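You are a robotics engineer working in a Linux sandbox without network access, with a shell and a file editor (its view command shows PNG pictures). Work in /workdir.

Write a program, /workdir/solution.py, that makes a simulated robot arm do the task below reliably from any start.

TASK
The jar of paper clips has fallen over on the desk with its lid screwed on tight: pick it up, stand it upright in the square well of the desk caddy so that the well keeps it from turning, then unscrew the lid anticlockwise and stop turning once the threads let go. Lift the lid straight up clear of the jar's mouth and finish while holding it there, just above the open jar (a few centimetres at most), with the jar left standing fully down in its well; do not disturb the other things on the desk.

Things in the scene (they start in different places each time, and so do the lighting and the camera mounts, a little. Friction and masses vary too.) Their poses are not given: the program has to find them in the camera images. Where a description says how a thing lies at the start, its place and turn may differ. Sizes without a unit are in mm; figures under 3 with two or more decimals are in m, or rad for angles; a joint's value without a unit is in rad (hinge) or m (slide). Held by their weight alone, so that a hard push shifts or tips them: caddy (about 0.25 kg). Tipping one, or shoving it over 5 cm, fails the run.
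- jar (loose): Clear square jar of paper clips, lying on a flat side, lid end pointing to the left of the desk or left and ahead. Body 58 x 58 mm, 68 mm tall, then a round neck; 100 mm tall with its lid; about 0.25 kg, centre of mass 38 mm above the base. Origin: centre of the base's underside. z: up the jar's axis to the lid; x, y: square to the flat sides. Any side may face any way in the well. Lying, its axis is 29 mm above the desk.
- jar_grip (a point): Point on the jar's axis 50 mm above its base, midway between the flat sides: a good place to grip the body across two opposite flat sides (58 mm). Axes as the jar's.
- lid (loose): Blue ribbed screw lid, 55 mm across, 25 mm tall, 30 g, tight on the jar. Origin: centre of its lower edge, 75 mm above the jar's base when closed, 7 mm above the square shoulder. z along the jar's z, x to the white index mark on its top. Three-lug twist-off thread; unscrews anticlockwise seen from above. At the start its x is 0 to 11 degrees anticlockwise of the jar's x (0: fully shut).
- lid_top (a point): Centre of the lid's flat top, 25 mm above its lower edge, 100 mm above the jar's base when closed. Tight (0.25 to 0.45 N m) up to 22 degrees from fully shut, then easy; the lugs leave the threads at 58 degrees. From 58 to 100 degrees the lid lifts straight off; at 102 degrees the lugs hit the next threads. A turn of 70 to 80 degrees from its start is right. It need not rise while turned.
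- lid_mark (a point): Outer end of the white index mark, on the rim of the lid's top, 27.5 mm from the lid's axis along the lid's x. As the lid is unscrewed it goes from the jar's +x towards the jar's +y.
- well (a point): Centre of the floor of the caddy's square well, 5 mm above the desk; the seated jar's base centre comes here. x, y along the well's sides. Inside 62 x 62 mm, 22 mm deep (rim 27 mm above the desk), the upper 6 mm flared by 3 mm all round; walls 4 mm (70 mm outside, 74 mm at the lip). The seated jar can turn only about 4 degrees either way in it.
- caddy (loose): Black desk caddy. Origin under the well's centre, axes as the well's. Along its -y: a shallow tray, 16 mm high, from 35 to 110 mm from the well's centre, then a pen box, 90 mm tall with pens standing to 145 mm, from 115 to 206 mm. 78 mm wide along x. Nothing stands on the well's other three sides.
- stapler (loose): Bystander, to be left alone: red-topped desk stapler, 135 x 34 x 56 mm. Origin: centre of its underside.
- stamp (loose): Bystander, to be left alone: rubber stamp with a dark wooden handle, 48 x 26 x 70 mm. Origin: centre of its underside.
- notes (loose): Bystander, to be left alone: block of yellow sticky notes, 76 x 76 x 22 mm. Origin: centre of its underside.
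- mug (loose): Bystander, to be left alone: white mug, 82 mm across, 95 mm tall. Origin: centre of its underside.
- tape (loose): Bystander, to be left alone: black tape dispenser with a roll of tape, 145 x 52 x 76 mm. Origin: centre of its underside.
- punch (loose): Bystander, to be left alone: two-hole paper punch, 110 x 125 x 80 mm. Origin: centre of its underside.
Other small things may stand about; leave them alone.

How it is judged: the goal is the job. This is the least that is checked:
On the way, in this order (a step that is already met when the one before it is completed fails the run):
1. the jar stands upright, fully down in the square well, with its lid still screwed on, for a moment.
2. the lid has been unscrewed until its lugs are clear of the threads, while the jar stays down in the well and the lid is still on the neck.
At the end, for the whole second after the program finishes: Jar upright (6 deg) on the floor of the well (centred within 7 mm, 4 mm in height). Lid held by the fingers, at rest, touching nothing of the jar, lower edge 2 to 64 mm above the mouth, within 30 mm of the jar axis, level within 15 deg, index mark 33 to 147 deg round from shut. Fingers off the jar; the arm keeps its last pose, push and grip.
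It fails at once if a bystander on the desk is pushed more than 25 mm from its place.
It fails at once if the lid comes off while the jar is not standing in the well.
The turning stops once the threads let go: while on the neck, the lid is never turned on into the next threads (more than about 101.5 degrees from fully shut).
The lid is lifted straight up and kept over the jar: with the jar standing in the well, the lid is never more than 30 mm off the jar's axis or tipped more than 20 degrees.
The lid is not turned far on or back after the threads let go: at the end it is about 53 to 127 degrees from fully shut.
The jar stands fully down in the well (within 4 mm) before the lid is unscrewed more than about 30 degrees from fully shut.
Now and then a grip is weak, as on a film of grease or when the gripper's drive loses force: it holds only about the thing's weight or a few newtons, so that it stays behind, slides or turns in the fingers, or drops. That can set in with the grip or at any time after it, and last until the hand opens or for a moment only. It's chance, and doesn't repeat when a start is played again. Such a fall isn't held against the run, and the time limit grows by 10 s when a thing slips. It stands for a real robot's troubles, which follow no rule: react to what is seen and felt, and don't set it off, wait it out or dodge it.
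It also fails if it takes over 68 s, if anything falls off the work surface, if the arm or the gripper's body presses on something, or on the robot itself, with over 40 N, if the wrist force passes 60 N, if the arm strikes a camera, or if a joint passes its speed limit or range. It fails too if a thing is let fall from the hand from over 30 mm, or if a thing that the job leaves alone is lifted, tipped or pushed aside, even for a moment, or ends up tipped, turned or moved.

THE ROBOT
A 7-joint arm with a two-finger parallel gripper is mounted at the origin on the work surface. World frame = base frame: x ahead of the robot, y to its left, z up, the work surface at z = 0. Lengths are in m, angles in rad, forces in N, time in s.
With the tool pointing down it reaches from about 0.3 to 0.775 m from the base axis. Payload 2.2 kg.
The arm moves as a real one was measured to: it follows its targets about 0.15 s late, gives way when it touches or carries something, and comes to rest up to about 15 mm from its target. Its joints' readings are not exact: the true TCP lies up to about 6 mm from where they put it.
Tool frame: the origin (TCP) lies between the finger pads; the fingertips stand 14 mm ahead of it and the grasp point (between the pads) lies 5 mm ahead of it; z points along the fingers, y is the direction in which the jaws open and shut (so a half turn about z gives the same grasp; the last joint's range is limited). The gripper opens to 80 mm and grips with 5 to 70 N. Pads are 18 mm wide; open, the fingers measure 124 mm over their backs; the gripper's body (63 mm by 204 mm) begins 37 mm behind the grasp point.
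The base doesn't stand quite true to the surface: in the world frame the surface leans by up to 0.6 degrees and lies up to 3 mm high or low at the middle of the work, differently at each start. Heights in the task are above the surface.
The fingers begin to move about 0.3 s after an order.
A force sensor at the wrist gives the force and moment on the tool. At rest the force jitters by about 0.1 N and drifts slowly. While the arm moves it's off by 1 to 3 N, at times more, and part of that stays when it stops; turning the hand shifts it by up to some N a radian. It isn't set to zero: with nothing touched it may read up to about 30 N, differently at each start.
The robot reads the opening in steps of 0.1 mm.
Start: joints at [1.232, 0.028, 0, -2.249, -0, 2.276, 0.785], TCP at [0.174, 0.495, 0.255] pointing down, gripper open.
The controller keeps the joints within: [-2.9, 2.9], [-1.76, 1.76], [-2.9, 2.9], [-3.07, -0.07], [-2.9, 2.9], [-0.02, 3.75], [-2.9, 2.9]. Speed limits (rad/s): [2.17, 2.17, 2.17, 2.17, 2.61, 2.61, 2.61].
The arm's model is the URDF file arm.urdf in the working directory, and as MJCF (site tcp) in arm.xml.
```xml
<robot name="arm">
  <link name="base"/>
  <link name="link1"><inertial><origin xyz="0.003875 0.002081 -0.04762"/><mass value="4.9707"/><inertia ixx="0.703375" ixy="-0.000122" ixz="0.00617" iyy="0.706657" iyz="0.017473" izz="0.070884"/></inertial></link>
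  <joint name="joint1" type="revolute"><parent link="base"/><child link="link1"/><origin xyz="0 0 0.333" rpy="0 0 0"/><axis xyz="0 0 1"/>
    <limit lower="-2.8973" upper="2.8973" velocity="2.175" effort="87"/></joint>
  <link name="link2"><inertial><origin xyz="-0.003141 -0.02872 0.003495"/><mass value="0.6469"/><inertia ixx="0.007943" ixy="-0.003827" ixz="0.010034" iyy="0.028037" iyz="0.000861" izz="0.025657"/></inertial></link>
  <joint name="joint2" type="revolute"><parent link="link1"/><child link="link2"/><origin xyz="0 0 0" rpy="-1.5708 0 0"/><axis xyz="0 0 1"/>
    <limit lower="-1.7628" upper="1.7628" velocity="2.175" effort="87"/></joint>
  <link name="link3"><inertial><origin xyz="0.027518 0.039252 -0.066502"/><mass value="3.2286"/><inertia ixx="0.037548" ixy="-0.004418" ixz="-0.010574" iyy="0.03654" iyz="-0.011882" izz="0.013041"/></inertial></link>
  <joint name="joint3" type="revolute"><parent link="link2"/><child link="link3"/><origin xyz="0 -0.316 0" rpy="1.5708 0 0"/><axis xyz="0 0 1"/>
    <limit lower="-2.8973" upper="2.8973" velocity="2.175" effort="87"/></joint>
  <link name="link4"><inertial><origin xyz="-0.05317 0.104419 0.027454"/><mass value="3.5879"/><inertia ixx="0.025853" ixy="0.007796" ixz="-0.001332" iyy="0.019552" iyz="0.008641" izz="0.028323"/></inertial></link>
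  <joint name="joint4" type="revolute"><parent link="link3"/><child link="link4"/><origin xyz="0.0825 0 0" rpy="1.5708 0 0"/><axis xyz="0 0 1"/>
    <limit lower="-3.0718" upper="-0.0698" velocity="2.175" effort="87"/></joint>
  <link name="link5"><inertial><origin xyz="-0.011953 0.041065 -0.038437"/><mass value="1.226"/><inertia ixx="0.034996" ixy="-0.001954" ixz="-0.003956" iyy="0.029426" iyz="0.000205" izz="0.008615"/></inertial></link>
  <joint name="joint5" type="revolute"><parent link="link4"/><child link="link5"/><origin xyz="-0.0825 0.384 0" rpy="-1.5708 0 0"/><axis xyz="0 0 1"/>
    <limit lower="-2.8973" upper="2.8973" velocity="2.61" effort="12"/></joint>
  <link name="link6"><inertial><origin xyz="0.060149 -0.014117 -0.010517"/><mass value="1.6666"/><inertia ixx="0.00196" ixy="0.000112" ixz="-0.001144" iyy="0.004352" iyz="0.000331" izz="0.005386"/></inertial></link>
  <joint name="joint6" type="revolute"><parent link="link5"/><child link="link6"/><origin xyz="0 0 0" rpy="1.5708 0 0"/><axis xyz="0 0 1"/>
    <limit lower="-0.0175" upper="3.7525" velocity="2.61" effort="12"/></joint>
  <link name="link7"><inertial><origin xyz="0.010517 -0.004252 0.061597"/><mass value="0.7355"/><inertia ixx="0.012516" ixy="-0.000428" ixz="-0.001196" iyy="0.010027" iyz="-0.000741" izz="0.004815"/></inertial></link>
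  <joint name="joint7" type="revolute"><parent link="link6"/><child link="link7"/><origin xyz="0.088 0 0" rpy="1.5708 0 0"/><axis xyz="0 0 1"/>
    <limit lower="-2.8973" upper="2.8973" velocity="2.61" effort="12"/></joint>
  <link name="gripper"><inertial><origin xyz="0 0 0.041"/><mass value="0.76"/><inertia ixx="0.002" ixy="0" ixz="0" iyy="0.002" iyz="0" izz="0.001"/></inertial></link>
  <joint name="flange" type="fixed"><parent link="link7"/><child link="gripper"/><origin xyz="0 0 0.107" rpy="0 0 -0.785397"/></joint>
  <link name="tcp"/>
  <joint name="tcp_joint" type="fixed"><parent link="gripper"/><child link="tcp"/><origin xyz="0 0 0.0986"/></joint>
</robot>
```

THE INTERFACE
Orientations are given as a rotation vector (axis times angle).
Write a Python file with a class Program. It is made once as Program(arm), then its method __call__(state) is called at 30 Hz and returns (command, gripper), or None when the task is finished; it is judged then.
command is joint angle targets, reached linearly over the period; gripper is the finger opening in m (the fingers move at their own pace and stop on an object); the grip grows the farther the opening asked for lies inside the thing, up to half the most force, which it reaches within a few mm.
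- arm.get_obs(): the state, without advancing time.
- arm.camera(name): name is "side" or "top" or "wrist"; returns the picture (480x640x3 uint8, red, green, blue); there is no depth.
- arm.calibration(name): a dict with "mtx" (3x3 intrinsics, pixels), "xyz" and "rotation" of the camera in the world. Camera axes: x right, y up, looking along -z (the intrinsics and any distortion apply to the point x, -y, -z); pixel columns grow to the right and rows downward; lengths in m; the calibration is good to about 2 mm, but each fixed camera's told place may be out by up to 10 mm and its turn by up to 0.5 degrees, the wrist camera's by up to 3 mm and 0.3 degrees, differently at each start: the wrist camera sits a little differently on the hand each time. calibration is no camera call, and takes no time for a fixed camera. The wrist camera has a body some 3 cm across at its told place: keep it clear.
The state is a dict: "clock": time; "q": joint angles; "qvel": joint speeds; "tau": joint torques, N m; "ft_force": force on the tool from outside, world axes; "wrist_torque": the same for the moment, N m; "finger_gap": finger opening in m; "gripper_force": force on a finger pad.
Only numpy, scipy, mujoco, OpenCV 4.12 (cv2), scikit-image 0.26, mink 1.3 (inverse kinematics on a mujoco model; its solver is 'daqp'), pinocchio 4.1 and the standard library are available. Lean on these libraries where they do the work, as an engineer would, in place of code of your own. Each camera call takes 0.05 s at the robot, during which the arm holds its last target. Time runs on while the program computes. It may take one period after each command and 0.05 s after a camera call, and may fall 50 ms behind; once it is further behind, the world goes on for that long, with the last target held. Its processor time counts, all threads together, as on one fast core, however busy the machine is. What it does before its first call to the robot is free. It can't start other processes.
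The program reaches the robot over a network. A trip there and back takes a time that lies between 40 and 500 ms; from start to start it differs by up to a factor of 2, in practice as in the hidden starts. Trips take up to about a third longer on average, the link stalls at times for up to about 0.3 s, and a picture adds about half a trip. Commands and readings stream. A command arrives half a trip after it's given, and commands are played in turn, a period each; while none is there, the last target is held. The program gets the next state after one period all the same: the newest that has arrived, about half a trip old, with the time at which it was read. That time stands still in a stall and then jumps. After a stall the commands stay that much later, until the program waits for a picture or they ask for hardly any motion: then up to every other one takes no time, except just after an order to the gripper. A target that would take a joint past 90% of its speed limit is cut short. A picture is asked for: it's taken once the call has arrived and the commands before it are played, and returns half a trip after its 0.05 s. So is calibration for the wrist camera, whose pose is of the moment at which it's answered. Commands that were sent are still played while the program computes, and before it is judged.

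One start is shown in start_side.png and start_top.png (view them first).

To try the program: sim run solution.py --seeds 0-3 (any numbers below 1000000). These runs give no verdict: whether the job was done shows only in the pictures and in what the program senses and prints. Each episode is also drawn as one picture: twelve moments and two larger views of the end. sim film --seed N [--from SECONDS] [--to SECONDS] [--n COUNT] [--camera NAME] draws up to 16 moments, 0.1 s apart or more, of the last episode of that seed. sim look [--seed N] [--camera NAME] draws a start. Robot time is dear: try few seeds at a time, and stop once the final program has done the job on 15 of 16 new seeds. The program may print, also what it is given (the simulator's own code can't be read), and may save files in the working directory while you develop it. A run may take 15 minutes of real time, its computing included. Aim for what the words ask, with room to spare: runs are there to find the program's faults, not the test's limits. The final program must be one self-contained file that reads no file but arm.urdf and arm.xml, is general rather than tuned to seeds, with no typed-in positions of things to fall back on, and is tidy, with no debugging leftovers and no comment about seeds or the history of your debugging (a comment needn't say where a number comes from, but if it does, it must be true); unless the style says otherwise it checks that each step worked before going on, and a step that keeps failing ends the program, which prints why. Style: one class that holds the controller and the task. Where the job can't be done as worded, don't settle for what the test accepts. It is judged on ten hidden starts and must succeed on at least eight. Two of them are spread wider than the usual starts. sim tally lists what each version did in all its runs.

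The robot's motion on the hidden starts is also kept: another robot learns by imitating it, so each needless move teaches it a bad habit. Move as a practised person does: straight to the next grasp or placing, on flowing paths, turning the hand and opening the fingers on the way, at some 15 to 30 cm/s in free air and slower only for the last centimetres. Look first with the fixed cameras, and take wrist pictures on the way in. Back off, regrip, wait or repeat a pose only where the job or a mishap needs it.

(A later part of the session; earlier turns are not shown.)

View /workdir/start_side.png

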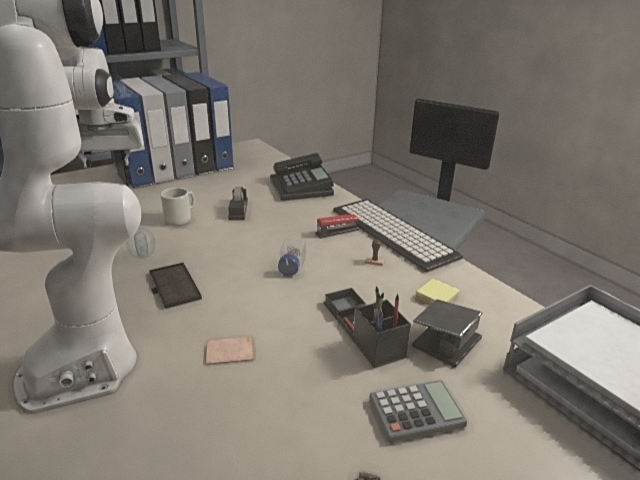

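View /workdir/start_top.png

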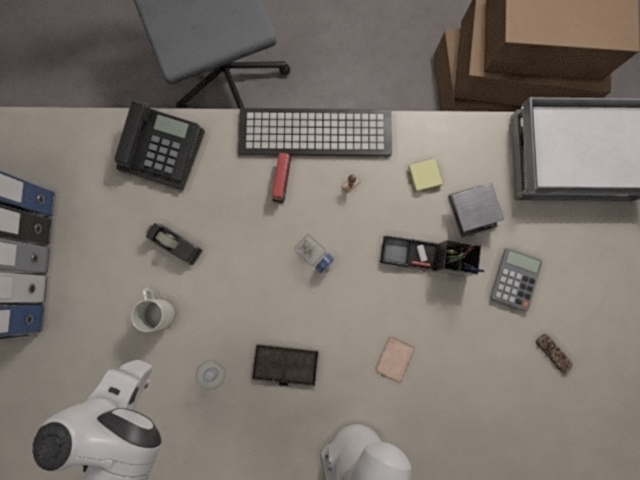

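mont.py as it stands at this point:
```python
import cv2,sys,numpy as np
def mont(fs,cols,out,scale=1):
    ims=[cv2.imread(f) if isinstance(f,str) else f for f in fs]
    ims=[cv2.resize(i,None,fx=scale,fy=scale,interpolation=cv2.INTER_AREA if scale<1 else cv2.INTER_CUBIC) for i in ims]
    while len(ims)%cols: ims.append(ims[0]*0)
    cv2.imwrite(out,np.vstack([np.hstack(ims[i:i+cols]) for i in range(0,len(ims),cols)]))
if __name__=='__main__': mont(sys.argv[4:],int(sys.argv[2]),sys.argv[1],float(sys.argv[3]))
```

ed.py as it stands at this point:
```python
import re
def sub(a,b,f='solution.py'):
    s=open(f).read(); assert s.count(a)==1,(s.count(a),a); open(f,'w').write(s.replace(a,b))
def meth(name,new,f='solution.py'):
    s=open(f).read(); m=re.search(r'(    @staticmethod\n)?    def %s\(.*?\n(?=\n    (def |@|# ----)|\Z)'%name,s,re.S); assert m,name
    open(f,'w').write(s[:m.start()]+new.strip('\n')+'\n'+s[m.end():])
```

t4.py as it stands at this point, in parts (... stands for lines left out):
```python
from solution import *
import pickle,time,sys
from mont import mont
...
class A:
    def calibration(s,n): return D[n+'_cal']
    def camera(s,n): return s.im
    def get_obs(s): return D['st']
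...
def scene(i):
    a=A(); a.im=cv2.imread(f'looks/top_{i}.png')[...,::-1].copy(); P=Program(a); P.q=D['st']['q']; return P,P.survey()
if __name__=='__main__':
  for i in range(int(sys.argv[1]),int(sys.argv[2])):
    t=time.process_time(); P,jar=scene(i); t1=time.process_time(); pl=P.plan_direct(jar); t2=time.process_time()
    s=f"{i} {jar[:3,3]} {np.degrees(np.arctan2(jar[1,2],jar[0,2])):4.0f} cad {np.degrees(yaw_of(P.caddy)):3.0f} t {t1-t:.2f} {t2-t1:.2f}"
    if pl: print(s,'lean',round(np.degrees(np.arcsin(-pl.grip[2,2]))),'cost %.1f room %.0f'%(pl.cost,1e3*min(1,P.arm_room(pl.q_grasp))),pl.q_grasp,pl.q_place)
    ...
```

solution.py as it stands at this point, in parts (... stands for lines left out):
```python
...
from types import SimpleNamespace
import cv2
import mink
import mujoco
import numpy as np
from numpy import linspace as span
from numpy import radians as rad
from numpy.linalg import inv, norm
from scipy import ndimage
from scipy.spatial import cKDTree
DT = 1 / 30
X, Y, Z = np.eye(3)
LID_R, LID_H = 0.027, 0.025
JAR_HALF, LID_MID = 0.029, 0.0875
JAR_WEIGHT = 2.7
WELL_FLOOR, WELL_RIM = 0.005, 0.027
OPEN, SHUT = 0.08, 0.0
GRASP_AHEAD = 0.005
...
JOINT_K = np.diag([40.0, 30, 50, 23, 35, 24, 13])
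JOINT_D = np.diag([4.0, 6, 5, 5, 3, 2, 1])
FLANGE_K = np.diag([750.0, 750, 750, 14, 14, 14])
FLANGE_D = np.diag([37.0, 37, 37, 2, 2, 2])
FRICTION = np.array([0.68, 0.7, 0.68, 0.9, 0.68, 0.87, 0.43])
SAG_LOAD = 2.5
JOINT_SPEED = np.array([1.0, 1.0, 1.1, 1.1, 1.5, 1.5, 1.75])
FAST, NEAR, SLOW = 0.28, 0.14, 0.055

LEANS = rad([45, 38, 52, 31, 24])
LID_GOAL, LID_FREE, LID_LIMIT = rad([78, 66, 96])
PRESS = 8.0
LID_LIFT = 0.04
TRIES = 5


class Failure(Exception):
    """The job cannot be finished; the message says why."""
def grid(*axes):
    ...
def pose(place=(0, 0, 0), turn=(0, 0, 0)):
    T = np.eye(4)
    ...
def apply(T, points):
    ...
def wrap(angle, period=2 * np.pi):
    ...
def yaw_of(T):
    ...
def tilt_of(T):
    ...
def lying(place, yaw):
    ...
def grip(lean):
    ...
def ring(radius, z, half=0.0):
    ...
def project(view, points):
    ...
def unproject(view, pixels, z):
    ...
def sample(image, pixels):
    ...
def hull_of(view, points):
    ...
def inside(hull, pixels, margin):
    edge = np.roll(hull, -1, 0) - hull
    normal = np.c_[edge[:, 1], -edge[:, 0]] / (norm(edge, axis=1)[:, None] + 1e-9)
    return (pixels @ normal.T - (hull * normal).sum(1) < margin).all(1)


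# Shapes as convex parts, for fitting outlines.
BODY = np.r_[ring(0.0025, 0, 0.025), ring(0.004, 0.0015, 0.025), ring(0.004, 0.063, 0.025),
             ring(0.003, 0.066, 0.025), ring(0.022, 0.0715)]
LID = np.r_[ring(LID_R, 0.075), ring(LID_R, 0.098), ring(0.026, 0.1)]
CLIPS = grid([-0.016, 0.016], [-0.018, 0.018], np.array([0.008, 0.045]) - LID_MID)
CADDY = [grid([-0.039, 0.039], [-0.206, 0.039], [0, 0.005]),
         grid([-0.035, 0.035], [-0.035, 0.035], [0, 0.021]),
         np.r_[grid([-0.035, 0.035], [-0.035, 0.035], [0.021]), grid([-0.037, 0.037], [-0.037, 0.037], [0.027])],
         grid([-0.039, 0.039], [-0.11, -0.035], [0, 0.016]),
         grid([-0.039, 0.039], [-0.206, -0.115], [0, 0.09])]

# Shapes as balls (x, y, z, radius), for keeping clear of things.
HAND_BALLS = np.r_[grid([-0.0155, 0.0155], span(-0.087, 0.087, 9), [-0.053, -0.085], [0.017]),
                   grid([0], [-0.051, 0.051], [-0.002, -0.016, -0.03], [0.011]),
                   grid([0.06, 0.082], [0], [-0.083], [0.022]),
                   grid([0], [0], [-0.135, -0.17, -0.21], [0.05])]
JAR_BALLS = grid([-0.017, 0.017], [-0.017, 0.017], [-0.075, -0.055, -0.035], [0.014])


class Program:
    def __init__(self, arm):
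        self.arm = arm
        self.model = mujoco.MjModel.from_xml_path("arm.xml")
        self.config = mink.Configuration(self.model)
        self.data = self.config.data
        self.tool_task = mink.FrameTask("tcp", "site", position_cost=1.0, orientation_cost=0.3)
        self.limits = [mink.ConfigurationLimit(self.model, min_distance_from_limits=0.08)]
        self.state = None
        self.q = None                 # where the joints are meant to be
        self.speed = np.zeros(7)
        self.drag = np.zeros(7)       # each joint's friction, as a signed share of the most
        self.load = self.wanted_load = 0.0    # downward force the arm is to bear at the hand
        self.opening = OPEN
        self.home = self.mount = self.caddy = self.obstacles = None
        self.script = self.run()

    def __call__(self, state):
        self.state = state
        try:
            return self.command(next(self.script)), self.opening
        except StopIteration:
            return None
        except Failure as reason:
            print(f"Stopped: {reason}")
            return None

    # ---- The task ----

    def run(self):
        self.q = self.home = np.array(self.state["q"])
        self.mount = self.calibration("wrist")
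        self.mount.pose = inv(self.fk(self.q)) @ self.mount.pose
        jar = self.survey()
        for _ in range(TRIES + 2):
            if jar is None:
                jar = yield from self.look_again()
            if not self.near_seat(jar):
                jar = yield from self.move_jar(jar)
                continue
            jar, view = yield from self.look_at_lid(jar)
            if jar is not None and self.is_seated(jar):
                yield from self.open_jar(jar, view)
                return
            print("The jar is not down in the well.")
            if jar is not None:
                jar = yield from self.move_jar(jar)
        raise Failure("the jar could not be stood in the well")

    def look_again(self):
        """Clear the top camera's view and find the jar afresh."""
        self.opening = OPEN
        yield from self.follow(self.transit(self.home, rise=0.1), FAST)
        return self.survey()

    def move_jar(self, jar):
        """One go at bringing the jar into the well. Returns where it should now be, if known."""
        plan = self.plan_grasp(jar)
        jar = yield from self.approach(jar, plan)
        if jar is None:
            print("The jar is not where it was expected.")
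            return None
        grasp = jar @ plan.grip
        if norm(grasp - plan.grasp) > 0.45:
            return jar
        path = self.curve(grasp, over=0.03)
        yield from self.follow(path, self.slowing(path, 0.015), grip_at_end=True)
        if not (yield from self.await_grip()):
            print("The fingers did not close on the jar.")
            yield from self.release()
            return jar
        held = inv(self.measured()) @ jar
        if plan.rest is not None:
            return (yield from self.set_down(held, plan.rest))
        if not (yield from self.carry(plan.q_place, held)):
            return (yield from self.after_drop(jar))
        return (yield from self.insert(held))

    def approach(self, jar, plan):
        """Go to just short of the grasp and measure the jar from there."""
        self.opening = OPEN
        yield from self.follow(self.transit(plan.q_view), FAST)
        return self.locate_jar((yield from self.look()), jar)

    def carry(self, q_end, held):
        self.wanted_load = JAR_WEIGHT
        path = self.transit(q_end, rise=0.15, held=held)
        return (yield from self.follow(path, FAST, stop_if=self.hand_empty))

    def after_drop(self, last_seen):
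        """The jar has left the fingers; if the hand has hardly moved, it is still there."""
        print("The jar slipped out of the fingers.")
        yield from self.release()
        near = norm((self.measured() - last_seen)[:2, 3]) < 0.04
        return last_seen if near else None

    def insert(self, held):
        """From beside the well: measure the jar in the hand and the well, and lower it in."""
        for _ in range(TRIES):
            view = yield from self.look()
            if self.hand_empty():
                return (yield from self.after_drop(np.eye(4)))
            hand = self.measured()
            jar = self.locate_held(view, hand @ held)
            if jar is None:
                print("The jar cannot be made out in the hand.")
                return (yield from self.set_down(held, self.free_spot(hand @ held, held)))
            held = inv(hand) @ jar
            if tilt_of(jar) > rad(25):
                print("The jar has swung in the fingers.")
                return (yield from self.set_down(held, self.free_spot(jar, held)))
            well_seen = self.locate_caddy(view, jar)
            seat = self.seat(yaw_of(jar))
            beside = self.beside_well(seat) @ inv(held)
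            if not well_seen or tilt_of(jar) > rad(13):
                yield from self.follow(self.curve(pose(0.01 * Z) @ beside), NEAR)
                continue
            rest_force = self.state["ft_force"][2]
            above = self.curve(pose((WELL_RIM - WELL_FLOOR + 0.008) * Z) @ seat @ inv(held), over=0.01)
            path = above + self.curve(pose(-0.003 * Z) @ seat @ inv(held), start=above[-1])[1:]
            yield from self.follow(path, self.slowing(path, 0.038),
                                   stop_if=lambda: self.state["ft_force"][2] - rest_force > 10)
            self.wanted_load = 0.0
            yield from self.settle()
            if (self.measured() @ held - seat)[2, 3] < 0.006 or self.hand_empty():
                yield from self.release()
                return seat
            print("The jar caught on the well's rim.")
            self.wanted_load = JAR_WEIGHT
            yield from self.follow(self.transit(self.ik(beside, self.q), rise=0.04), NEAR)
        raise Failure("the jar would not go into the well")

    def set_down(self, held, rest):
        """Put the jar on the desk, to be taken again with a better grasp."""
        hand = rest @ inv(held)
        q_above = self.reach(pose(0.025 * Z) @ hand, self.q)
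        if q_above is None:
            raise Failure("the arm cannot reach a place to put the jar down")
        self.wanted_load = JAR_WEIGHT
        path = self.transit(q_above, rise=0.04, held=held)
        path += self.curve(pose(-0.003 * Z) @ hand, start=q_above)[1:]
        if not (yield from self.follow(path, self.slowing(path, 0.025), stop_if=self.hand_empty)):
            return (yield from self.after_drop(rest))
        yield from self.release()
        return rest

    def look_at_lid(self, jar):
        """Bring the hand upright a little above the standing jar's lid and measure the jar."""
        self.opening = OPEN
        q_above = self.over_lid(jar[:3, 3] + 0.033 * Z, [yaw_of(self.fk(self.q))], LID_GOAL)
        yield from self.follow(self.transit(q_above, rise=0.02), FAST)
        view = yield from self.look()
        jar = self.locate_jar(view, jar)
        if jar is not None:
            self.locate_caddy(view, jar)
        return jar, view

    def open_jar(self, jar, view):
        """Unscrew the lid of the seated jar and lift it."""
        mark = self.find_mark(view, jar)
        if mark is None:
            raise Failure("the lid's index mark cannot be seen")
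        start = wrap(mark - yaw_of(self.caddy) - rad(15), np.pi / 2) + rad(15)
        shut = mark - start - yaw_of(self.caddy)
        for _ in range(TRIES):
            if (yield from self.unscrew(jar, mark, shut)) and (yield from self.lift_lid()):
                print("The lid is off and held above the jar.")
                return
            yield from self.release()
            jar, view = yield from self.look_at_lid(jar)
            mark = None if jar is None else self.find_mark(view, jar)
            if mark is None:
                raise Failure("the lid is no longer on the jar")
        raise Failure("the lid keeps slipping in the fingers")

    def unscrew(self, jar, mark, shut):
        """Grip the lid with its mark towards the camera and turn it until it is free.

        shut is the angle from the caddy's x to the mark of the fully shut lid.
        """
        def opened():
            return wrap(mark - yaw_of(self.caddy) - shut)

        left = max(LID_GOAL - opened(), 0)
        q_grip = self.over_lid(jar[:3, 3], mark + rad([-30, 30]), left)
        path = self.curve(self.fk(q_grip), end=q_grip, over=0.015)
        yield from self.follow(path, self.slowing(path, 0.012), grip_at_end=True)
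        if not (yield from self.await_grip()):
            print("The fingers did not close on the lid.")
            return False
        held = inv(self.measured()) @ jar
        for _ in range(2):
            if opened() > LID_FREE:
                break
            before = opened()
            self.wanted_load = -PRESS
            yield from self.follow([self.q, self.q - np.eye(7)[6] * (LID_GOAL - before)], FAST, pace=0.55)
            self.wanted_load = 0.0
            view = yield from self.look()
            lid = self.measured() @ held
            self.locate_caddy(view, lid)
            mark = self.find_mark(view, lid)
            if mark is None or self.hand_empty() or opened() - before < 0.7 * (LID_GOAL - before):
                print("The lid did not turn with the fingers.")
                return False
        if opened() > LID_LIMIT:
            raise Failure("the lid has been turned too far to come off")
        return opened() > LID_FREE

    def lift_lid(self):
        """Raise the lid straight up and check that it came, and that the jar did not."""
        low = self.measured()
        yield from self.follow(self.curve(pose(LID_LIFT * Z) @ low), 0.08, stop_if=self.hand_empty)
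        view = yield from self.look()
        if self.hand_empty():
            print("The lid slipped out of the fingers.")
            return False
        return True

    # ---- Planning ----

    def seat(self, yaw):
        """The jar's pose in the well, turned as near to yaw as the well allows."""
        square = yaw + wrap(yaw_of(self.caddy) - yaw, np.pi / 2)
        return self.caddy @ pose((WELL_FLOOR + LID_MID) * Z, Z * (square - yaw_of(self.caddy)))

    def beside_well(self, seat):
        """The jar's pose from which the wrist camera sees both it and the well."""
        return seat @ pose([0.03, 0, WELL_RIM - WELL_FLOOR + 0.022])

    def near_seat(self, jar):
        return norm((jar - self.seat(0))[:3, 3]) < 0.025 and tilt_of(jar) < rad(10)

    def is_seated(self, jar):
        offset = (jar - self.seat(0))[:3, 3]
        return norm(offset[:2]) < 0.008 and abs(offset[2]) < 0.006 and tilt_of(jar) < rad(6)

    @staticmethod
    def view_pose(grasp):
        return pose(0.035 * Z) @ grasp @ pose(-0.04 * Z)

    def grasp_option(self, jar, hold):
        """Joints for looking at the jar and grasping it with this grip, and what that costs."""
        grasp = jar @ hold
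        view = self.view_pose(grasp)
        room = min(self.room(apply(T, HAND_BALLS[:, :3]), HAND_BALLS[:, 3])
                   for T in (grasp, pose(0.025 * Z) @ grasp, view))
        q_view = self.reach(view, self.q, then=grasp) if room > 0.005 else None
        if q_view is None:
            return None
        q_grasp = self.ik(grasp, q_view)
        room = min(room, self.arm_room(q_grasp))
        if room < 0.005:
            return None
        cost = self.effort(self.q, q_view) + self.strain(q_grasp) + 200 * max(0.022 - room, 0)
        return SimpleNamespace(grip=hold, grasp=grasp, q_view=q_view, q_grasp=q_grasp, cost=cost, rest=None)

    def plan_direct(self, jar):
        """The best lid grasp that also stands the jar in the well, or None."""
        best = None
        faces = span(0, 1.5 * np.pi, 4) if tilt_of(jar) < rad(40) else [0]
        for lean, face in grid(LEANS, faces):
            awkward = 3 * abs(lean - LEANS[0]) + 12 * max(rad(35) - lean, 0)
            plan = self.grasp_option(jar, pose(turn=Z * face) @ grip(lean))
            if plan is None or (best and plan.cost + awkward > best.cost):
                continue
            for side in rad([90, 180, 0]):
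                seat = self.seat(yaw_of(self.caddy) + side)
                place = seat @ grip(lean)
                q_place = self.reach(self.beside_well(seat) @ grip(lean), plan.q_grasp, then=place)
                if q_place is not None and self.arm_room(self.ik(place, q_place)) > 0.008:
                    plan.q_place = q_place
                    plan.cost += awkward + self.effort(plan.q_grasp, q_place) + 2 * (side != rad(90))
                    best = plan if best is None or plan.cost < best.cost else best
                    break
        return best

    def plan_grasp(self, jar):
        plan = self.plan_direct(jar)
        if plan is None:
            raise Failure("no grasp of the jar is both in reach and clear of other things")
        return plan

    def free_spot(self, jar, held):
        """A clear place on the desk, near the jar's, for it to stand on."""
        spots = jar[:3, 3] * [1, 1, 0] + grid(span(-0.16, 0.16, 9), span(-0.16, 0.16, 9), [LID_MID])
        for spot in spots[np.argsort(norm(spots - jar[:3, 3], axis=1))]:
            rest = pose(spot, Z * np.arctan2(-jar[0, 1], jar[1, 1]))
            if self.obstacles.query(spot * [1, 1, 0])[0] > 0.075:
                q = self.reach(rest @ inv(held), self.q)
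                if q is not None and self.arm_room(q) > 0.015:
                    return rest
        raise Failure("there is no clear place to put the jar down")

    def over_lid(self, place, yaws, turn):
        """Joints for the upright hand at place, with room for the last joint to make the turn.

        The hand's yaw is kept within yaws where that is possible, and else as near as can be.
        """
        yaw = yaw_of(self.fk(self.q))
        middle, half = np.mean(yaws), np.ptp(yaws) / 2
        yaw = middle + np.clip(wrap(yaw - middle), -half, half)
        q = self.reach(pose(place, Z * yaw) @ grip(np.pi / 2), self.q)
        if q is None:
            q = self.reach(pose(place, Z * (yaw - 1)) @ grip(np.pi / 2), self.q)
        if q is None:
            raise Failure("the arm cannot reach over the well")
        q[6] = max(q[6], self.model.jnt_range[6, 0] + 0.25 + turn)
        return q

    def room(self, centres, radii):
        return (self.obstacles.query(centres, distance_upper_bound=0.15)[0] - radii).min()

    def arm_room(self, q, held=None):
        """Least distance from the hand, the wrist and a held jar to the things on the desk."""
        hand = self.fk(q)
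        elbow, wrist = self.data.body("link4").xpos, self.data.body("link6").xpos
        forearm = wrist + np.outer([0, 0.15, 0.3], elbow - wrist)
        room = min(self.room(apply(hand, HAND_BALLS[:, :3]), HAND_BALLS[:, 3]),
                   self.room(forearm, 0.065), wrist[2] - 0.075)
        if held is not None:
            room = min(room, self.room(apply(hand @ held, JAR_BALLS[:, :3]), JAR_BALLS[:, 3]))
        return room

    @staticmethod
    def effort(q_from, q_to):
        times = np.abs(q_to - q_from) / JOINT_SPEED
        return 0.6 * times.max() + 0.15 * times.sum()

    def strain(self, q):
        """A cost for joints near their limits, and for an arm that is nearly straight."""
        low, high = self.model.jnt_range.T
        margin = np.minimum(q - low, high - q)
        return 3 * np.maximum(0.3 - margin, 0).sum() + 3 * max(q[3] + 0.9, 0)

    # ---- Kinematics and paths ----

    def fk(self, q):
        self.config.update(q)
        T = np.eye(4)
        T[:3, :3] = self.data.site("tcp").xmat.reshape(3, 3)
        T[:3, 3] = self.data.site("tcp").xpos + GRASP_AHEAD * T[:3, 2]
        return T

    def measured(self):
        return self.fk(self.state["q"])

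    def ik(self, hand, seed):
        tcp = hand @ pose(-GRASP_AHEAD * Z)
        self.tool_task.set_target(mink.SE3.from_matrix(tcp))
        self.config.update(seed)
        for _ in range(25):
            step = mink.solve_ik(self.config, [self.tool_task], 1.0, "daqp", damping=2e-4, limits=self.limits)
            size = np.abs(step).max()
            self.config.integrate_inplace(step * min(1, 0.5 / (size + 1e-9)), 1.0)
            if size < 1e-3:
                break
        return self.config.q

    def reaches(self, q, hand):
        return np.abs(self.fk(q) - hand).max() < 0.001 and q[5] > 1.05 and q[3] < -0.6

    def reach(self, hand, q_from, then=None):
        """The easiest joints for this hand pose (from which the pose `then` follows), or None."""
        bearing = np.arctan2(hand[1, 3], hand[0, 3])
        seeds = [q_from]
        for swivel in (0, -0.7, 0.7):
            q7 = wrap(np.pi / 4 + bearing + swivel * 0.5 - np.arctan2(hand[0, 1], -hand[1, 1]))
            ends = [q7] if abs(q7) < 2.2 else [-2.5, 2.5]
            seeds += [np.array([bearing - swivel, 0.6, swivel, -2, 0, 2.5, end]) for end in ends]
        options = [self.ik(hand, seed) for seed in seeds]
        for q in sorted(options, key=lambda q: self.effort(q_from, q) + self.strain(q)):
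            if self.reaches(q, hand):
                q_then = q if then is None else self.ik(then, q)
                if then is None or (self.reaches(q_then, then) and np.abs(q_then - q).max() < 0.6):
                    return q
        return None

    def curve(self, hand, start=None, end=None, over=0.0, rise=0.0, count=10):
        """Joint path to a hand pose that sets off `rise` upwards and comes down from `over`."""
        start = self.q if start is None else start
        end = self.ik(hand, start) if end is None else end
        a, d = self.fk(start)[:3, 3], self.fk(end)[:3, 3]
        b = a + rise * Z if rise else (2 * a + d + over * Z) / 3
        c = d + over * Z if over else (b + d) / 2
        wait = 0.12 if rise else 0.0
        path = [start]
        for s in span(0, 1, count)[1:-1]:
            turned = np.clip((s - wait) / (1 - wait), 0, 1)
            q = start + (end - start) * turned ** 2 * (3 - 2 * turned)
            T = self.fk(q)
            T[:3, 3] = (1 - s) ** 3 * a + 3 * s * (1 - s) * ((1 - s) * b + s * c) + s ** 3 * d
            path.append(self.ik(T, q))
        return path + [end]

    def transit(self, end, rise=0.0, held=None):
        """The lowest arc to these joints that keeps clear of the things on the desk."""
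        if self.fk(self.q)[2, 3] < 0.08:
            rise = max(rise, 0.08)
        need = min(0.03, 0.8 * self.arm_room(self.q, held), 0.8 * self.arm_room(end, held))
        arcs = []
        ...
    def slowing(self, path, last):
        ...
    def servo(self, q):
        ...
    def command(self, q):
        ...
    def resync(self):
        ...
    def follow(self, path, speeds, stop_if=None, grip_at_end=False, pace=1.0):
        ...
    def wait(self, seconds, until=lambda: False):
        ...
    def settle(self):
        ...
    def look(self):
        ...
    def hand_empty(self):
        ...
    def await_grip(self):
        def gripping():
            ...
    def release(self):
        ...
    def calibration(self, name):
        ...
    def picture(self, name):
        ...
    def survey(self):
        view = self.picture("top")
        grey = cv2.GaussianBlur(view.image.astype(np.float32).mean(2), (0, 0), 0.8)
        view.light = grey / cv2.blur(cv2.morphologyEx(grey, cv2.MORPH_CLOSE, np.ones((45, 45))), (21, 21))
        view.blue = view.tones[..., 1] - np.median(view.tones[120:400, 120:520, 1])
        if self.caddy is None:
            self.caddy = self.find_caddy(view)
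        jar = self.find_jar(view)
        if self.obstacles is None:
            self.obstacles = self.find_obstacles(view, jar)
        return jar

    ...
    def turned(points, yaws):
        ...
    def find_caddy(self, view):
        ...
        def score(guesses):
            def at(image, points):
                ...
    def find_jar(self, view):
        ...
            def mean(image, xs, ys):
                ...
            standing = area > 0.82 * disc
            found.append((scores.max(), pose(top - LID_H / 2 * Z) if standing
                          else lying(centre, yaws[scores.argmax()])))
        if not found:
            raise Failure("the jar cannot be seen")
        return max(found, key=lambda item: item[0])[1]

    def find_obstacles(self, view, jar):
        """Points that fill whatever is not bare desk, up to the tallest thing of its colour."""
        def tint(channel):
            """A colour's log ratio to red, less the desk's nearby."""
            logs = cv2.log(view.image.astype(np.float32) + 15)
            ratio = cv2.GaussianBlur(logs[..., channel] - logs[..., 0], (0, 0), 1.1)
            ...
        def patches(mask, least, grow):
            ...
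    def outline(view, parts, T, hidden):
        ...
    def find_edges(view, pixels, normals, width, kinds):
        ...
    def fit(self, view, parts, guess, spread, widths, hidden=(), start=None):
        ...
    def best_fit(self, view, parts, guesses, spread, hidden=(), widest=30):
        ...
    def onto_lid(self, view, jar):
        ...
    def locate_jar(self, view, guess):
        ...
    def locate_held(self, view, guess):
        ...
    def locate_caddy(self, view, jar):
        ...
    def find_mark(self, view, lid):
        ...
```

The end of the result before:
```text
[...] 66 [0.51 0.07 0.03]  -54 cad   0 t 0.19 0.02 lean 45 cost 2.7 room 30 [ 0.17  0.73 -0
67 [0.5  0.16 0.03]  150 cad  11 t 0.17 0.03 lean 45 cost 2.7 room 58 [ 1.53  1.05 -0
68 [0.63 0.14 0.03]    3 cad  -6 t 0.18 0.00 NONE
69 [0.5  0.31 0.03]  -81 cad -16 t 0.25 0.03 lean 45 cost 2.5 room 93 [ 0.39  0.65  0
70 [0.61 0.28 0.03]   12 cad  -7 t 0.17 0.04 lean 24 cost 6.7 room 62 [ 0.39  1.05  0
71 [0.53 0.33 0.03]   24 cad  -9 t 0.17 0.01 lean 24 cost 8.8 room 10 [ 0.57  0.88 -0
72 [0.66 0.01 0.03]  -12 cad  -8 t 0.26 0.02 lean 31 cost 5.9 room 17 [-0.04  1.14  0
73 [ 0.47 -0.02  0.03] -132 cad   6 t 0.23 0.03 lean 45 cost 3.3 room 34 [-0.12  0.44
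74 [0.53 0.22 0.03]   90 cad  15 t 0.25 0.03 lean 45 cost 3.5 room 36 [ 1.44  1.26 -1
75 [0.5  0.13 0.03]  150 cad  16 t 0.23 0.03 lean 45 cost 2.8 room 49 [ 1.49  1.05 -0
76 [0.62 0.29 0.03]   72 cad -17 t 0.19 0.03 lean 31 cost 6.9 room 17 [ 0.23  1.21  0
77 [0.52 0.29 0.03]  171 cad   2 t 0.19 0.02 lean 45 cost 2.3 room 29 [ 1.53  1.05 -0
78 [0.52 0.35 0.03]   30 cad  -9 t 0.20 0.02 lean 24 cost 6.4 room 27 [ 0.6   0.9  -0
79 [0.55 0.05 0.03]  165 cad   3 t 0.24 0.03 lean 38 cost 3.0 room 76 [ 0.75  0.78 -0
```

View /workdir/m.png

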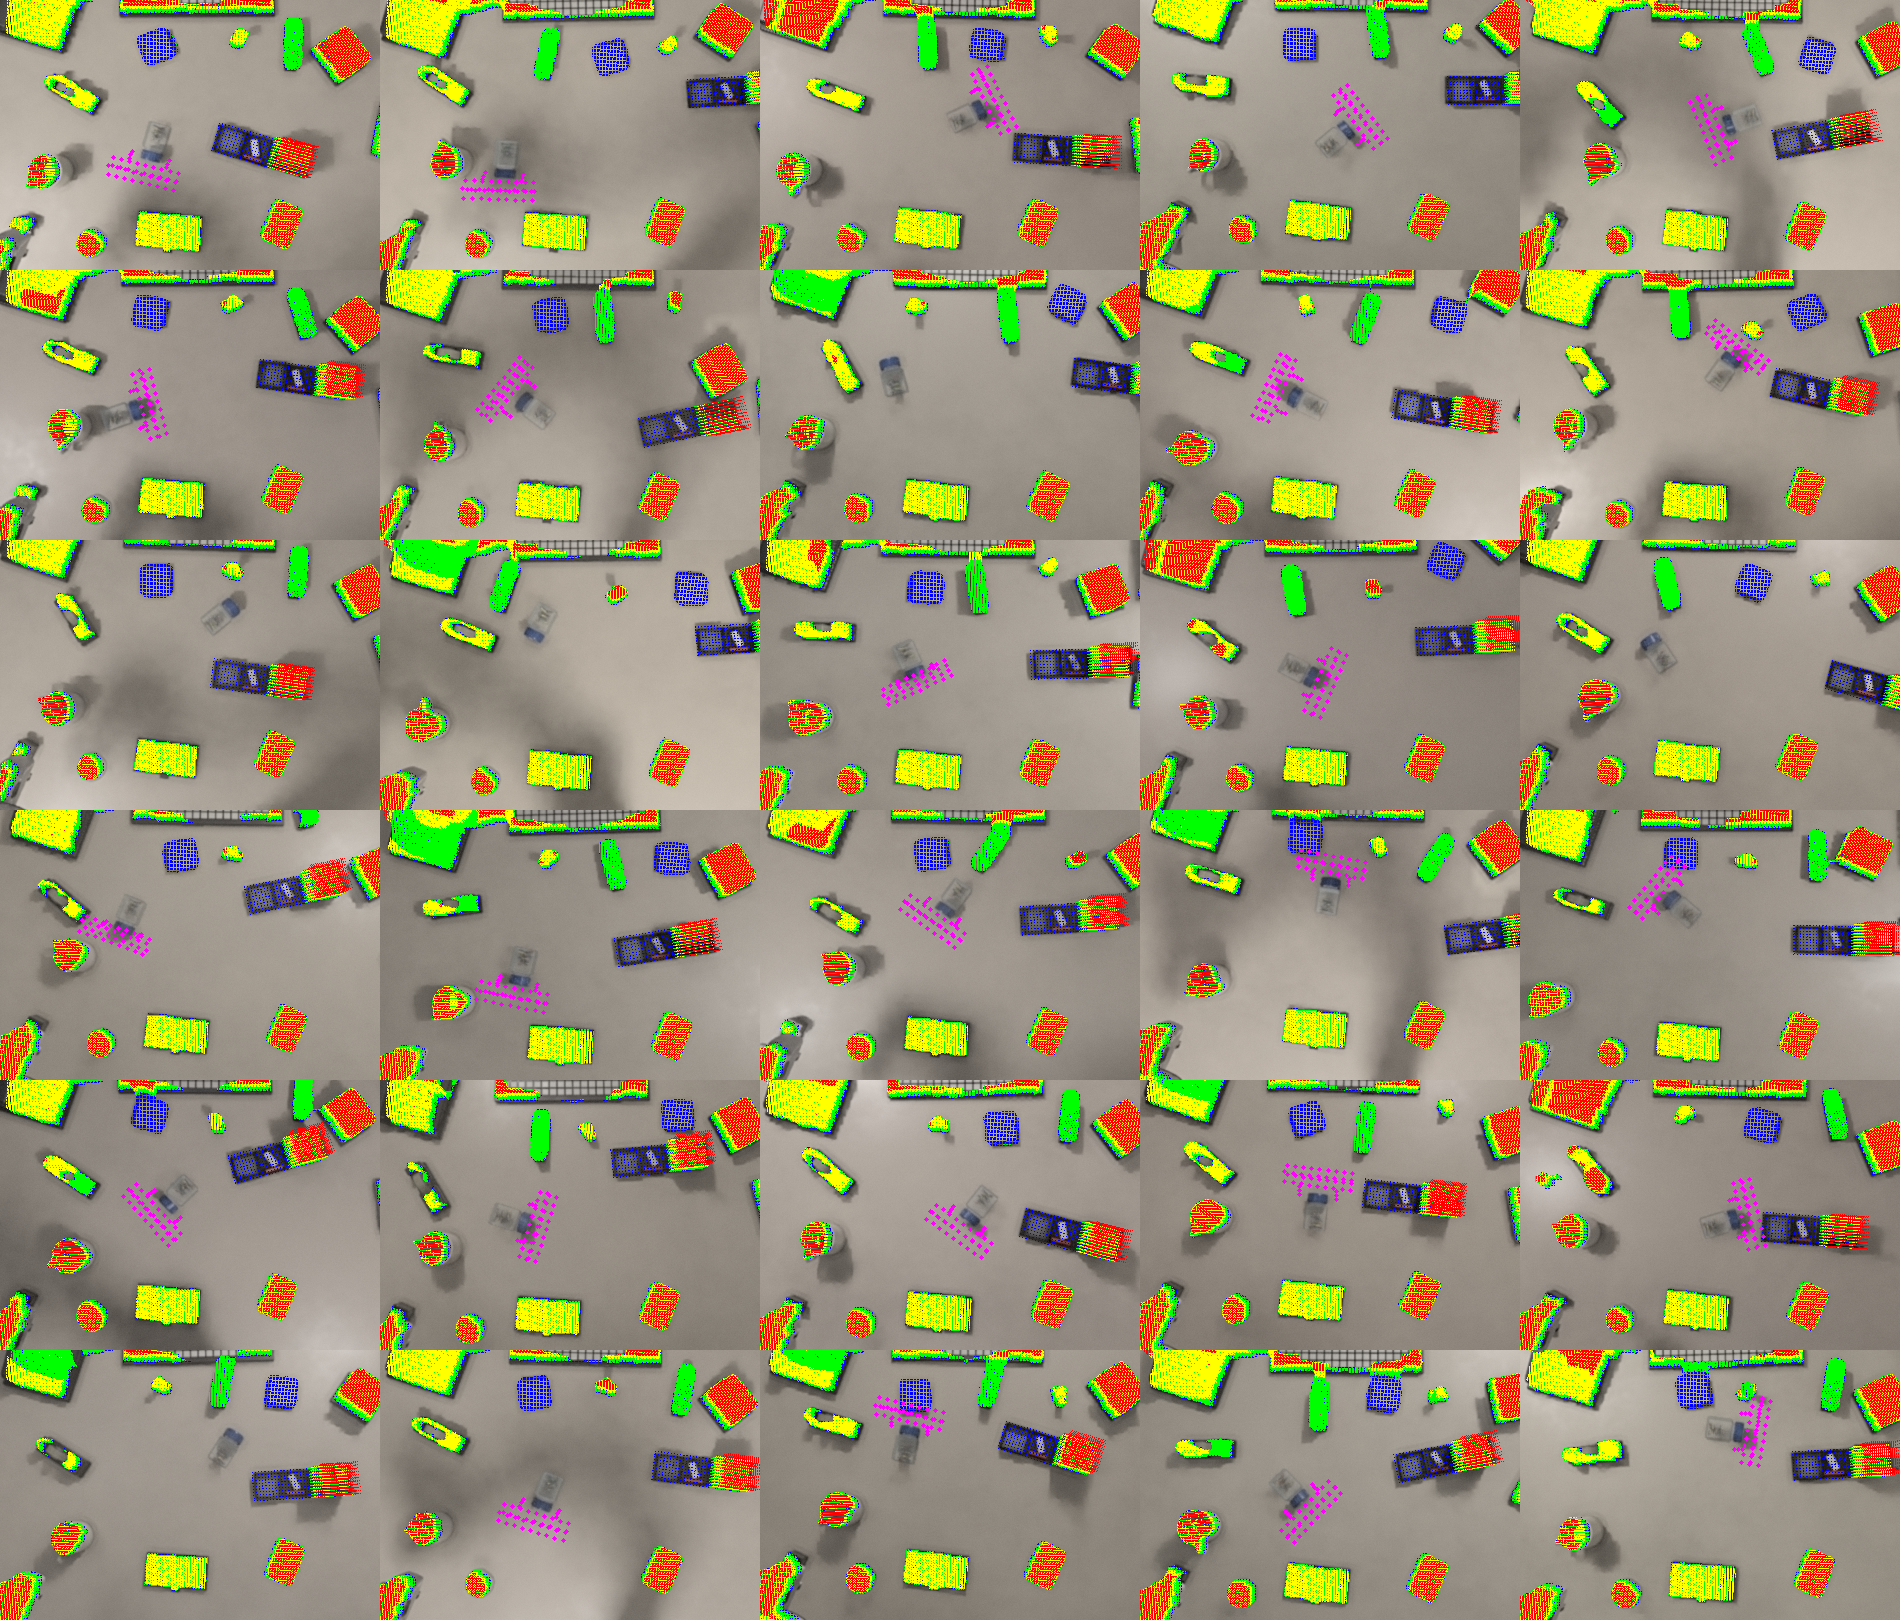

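```bash
cd /workdir; python - <<'E'
import cv2,numpy as np
from mont import mont
mont([cv2.imread(f'looks/side_{i}.png')[160:240,200:300] for i in (7,10,21,25,4,24,14,11)],4,'m.png',4.5)
E
```

View /workdir/m.png

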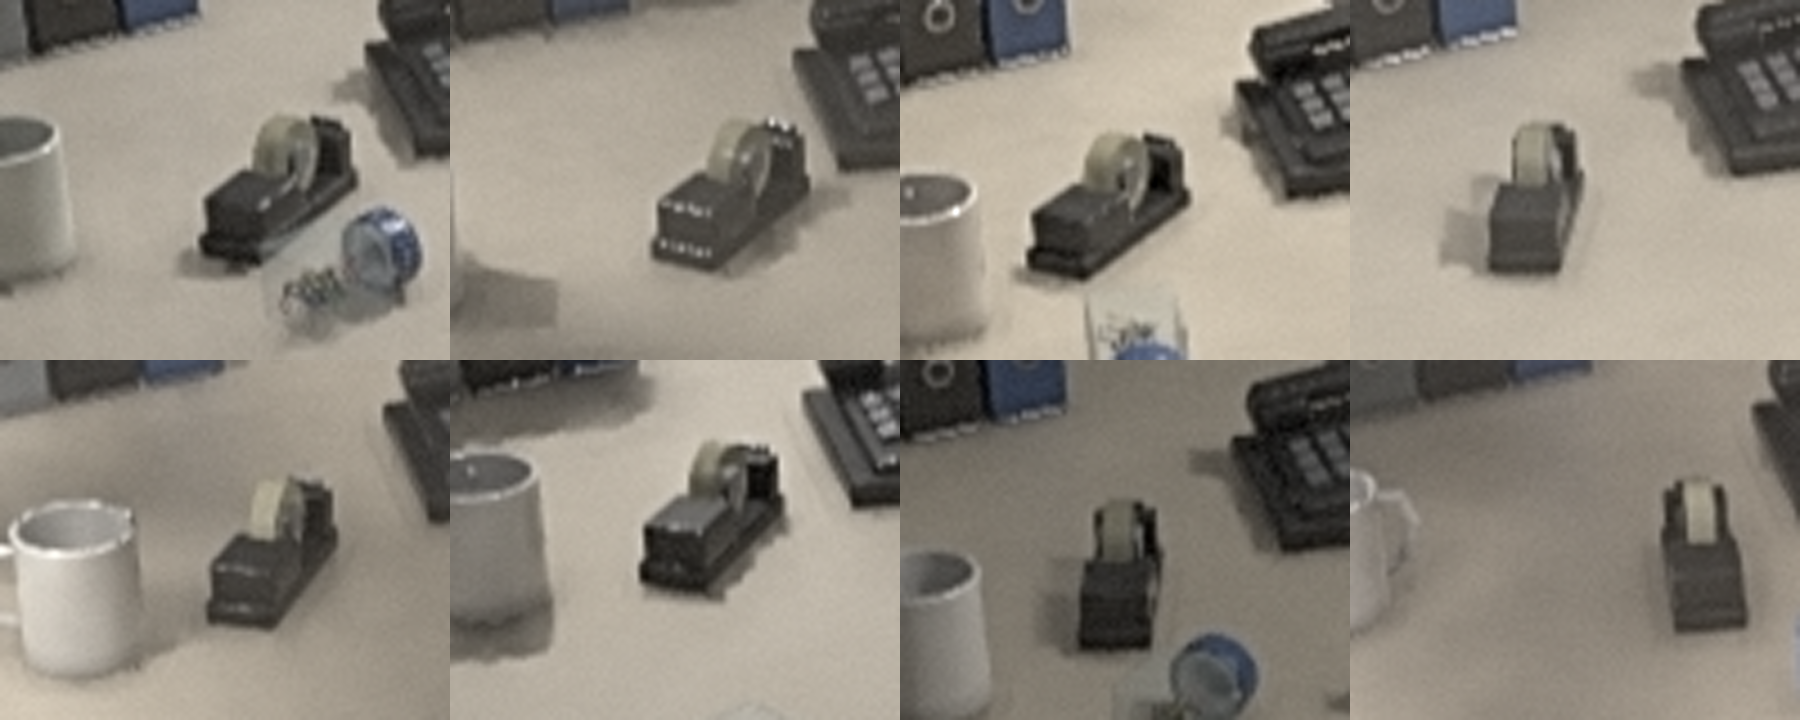

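```bash
cd /workdir; python - <<'E'
from ed import *
meth('find_obstacles','''
    @staticmethod
    def tint(view, channel):
        """A colour's log ratio to red, less that of the desk nearby."""
        logs = cv2.log(view.image.astype(np.float32) + 15)
        ratio = cv2.GaussianBlur(logs[..., channel] - logs[..., 0], (0, 0), 1.1)
        ratio -= np.median(ratio[120:400, 120:520])
        small = cv2.resize(np.clip(128 + 800 * ratio, 0, 255).astype(np.uint8), (160, 120))
        return ratio - (cv2.resize(cv2.medianBlur(small, 35), ratio.shape[::-1]) - 128.0) / 800

    def find_obstacles(self, view, jar):
        """Points that fill whatever is not bare desk, up to the tallest thing of its look."""
        def patches(mask, least):
            count, labels, stats, _ = cv2.connectedComponentsWithStats(mask.astype(np.uint8))
            return [labels == i for i in range(1, count) if stats[i, cv2.CC_STAT_AREA] > least]

        def grown(mask, size):
            return cv2.dilate(mask.astype(np.uint8), cv2.getStructuringElement(cv2.MORPH_ELLIPSE, (size, size))) > 0

        def add_top(mask, height):
            """Fill in what lies under a level top."""
            top = unproject(view, np.argwhere(mask)[::2, ::-1], height)
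            points.extend(top - drop * Z for drop in np.arange(0, height, 0.008))

        green, blue = self.tint(view, 1), self.tint(view, 2)
        unknown = np.ones(green.shape, np.uint8)
        known = [apply(jar, np.r_[BODY, LID * [1, 1, 1.8]] * [1.4, 1.4, 1.12])]
        known += [apply(self.caddy, part * [1.35, 1.12, 1] + 0.008 * Y) for part in (CADDY[0], CADDY[-1])]
        for part in known:
            cv2.fillConvexPoly(unknown, hull_of(view, part).round().astype(int), 0)
        unknown, points = unknown > 0, []

        # The stapler's red top and the yellow notes.
        for colour, height in ((green < -0.11, 0.056), ((blue < -0.08) & (green > 0), 0.023)):
            for patch in patches(colour & unknown, 330):
                add_top(patch, height)
                unknown &= ~grown(patch, 11)
        # Dark things, told from shadows by their tint or their depth of black.
        tinted = np.hypot(green, blue) > 0.026
        tall = np.zeros(green.shape, np.float32)
        for patch in patches((view.light < 0.58) & unknown, 250):
            pixels = cv2.findNonZero(patch.astype(np.uint8))
            if np.mean((tinted | (view.light < 0.42))[patch]) < 0.3:
                continue
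            width, length = np.sort(cv2.minAreaRect(pixels)[1]) * view.pose[2, 3] / view.focal[0]
            is_tape = width < 0.08 and 0.125 < length < 0.185
            patch = ndimage.binary_fill_holes(patch)
            if is_tape:
                patch = cv2.fillConvexPoly(patch.astype(np.uint8), cv2.convexHull(pixels), 1) > 0
            tall[patch] = 0.08
            if is_tape:
                yellow = cv2.blur(np.where(patch, green - blue + 0.3 * view.light, 0), (7, 7))
                tall[patch & ~grown(yellow == yellow.max(), 33)] = 0.05
            unknown &= ~grown(patch, 7) | (blue < -0.06)
        columns = grid(np.arange(0.1, 0.95, 0.004), np.arange(-0.6, 0.65, 0.004), [0.0])
        for z in np.arange(0.008, 0.081, 0.008):
            columns = columns[sample(tall, project(view, columns + z * Z)) > 0.02]
            points.append(columns[sample(tall, project(view, columns + z * Z)) > z - 0.003] + z * Z)
        # The rest: the stamp's wood, and pale things such as the mug.
        for patch in patches(tinted & unknown, 40):
            patch = ndimage.binary_fill_holes(patch)
            if np.median(blue[patch]) > 0:
                add_top(patch, 0.096)
            else:
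                knob = patch & (view.light < view.light[patch].min() + 0.17)
                add_top(grown(knob, 3), 0.07)
                add_top(patch, 0.025)
        for ys, top in (((-0.11, 0.039), WELL_RIM), ((-0.206, -0.115), 0.09), ((-0.21, -0.125), 0.145)):
            points.append(apply(self.caddy, grid(span(-0.039, 0.039, 11), span(*ys, 18), span(0, top, 12))))
        points = np.concatenate(points)
        return cKDTree(points[norm(points[:, :2], axis=1) < 0.95], balanced_tree=False)
''')
meth('plan_grasp','''
    def plan_shift(self, jar):
        """For a jar hemmed in or far off: a grasp from above, and a better place to lay it."""
        holds = [pose([raised, 0, -back]) @ grip(lean) @ pose(turn=Z * flip)
                 for back, raised in ((0.042, 0.013), (0.06, 0.013), (0, 0))
                 for lean, flip in grid(rad([0, -14, 14]), [0, np.pi])]
        plans = [plan for plan in (self.grasp_option(jar, hold) for hold in holds) if plan]
        yaw = np.arctan2(jar[1, 2], jar[0, 2])
        middle = apply(jar, -0.04 * Z) * [1, 1, 0]
        shifts = grid(span(-0.21, 0.21, 15), span(-0.21, 0.21, 15), rad([0, -25, 25, -50, 50, -80, 80]))
        shifts = shifts[np.argsort(norm(shifts * [1, 1, 0.08], axis=1))]
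        for plan in sorted(plans, key=lambda plan: plan.cost)[:3]:
            tried = 0
            for dx, dy, turn in shifts:
                rest = lying(middle + [dx, dy, JAR_HALF], yaw + turn) @ pose(0.04 * Z)
                if not 0.38 < norm(rest[:2, 3]) < 0.6 or self.hand_room(rest @ grip(LEANS[0])) < 0.025:
                    continue
                q_rest = self.ik(rest @ plan.grip, plan.q_grasp)
                if self.reaches(q_rest, rest @ plan.grip) and self.arm_room(q_rest, inv(plan.grip)) > 0.02:
                    if self.plan_direct(rest, q_rest, LEANS[:2]):
                        plan.rest = rest
                        return plan
                    tried += 1
                    if tried > 15:
                        break
        return None

    def plan_grasp(self, jar):
        plan = self.plan_direct(jar, self.q, LEANS) or self.plan_shift(jar)
        if plan is None:
            raise Failure("no grasp of the jar is both in reach and clear of other things")
        return plan
''')
sub("def plan_direct(self, jar):","def plan_direct(self, jar, q_from, leans):")
sub("grid(LEANS, faces)","grid(leans, faces)")
sub("self.grasp_option(jar, pose(turn=Z * face) @ grip(lean))","self.grasp_option(jar, pose(turn=Z * face) @ grip(lean), q_from)")
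sub("self.grasp_option(jar, hold) for","self.grasp_option(jar, hold, self.q) for")
meth('grasp_option','''
    def grasp_option(self, jar, hold, q_from):
        """Joints for looking at the jar and grasping it with this grip, and what that costs."""
        grasp = jar @ hold
        view = self.view_pose(grasp)
        room = min(self.hand_room(T) for T in (grasp, pose(0.025 * Z) @ grasp, view))
        q_view = self.reach(view, q_from, then=grasp) if room > LEAST_ROOM else None
        if q_view is None:
            return None
        q_grasp = self.ik(grasp, q_view)
        room = min(room, self.arm_room(q_grasp))
        if room < LEAST_ROOM:
            return None
        cost = self.effort(q_from, q_view) + self.strain(q_grasp) + 200 * max(0.022 - room, 0)
        return SimpleNamespace(grip=hold, grasp=grasp, q_view=q_view, q_grasp=q_grasp, cost=cost, rest=None)
''')
sub("""    def arm_room(""","""    def hand_room(self, hand):
        return self.room(apply(hand, HAND_BALLS[:, :3]), HAND_BALLS[:, 3])

    def arm_room(""")
sub("""        room = min(self.room(apply(hand, HAND_BALLS[:, :3]), HAND_BALLS[:, 3]),
                   self.room(forearm, 0.065), wrist[2] - 0.075)""","""        room = min(self.hand_room(hand), self.room(forearm, 0.065), wrist[2] - 0.075)""")
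sub("PRESS = 8.0","LEAST_ROOM = 0.008\nPRESS = 8.0")
sub("""                   grid([0], [-0.051""","""                   grid([-0.023, 0.023], span(-0.093, 0.093, 13), [-0.046], [0.009]),
                   grid([0], [-0.051""")
sub("""        options = [self.ik(hand, seed)""","""        if hand[:2, 2] @ hand[:2, 3] > 0.3 * norm(hand[:2, 3]):     # pointing outwards: the wrist may flip
            seeds += [np.array([bearing, 0.5, 0, -2.3, q5, 2.6, wrap(seeds[1][6] - q5)]) for q5 in (-2.2, 2.2)]
        options = [self.ik(hand, seed)""")
sub("pl=P.plan_direct(jar)","pl=P.plan_direct(jar,P.q,LEANS) or P.plan_shift(jar)",'t4.py')
sub("    if pl: print(s,","    if pl and pl.rest is not None: s+=f' SHIFT {pl.grip[:3,3]} {pl.rest[:2,3]} {np.degrees(np.arctan2(pl.rest[1,2],pl.rest[0,2])):.0f}'\n    if pl: print(s,",'t4.py')
sub("ims[:30]","ims[:40]",'t4.py')
E
python t4.py 0 80 > o.txt; grep -c NONE o.txt; grep -c SHIFT o.txt; grep -E "NONE|SHIFT|lean (24|31)" o.txt
```

View /workdir/m.png

```text
1
0
1 [0.37 0.34 0.03]  177 cad   2 t 0.45 0.04 NONE
Traceback (most recent call last):
  File "/workdir/t4.py", line 17, in <module>
    if pl: print(s,'lean',round(np.degrees(np.arcsin(-pl.grip[2,2]))),'cost %.1f room %.0f'%(pl.cost,1e3*min(1,P.arm_room(pl.q_grasp))),pl.q_grasp,pl.q_place)
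                                                                                                                                                   ^^^^^^^^^^
AttributeError: 'types.SimpleNamespace' object has no attribute 'q_place'
```

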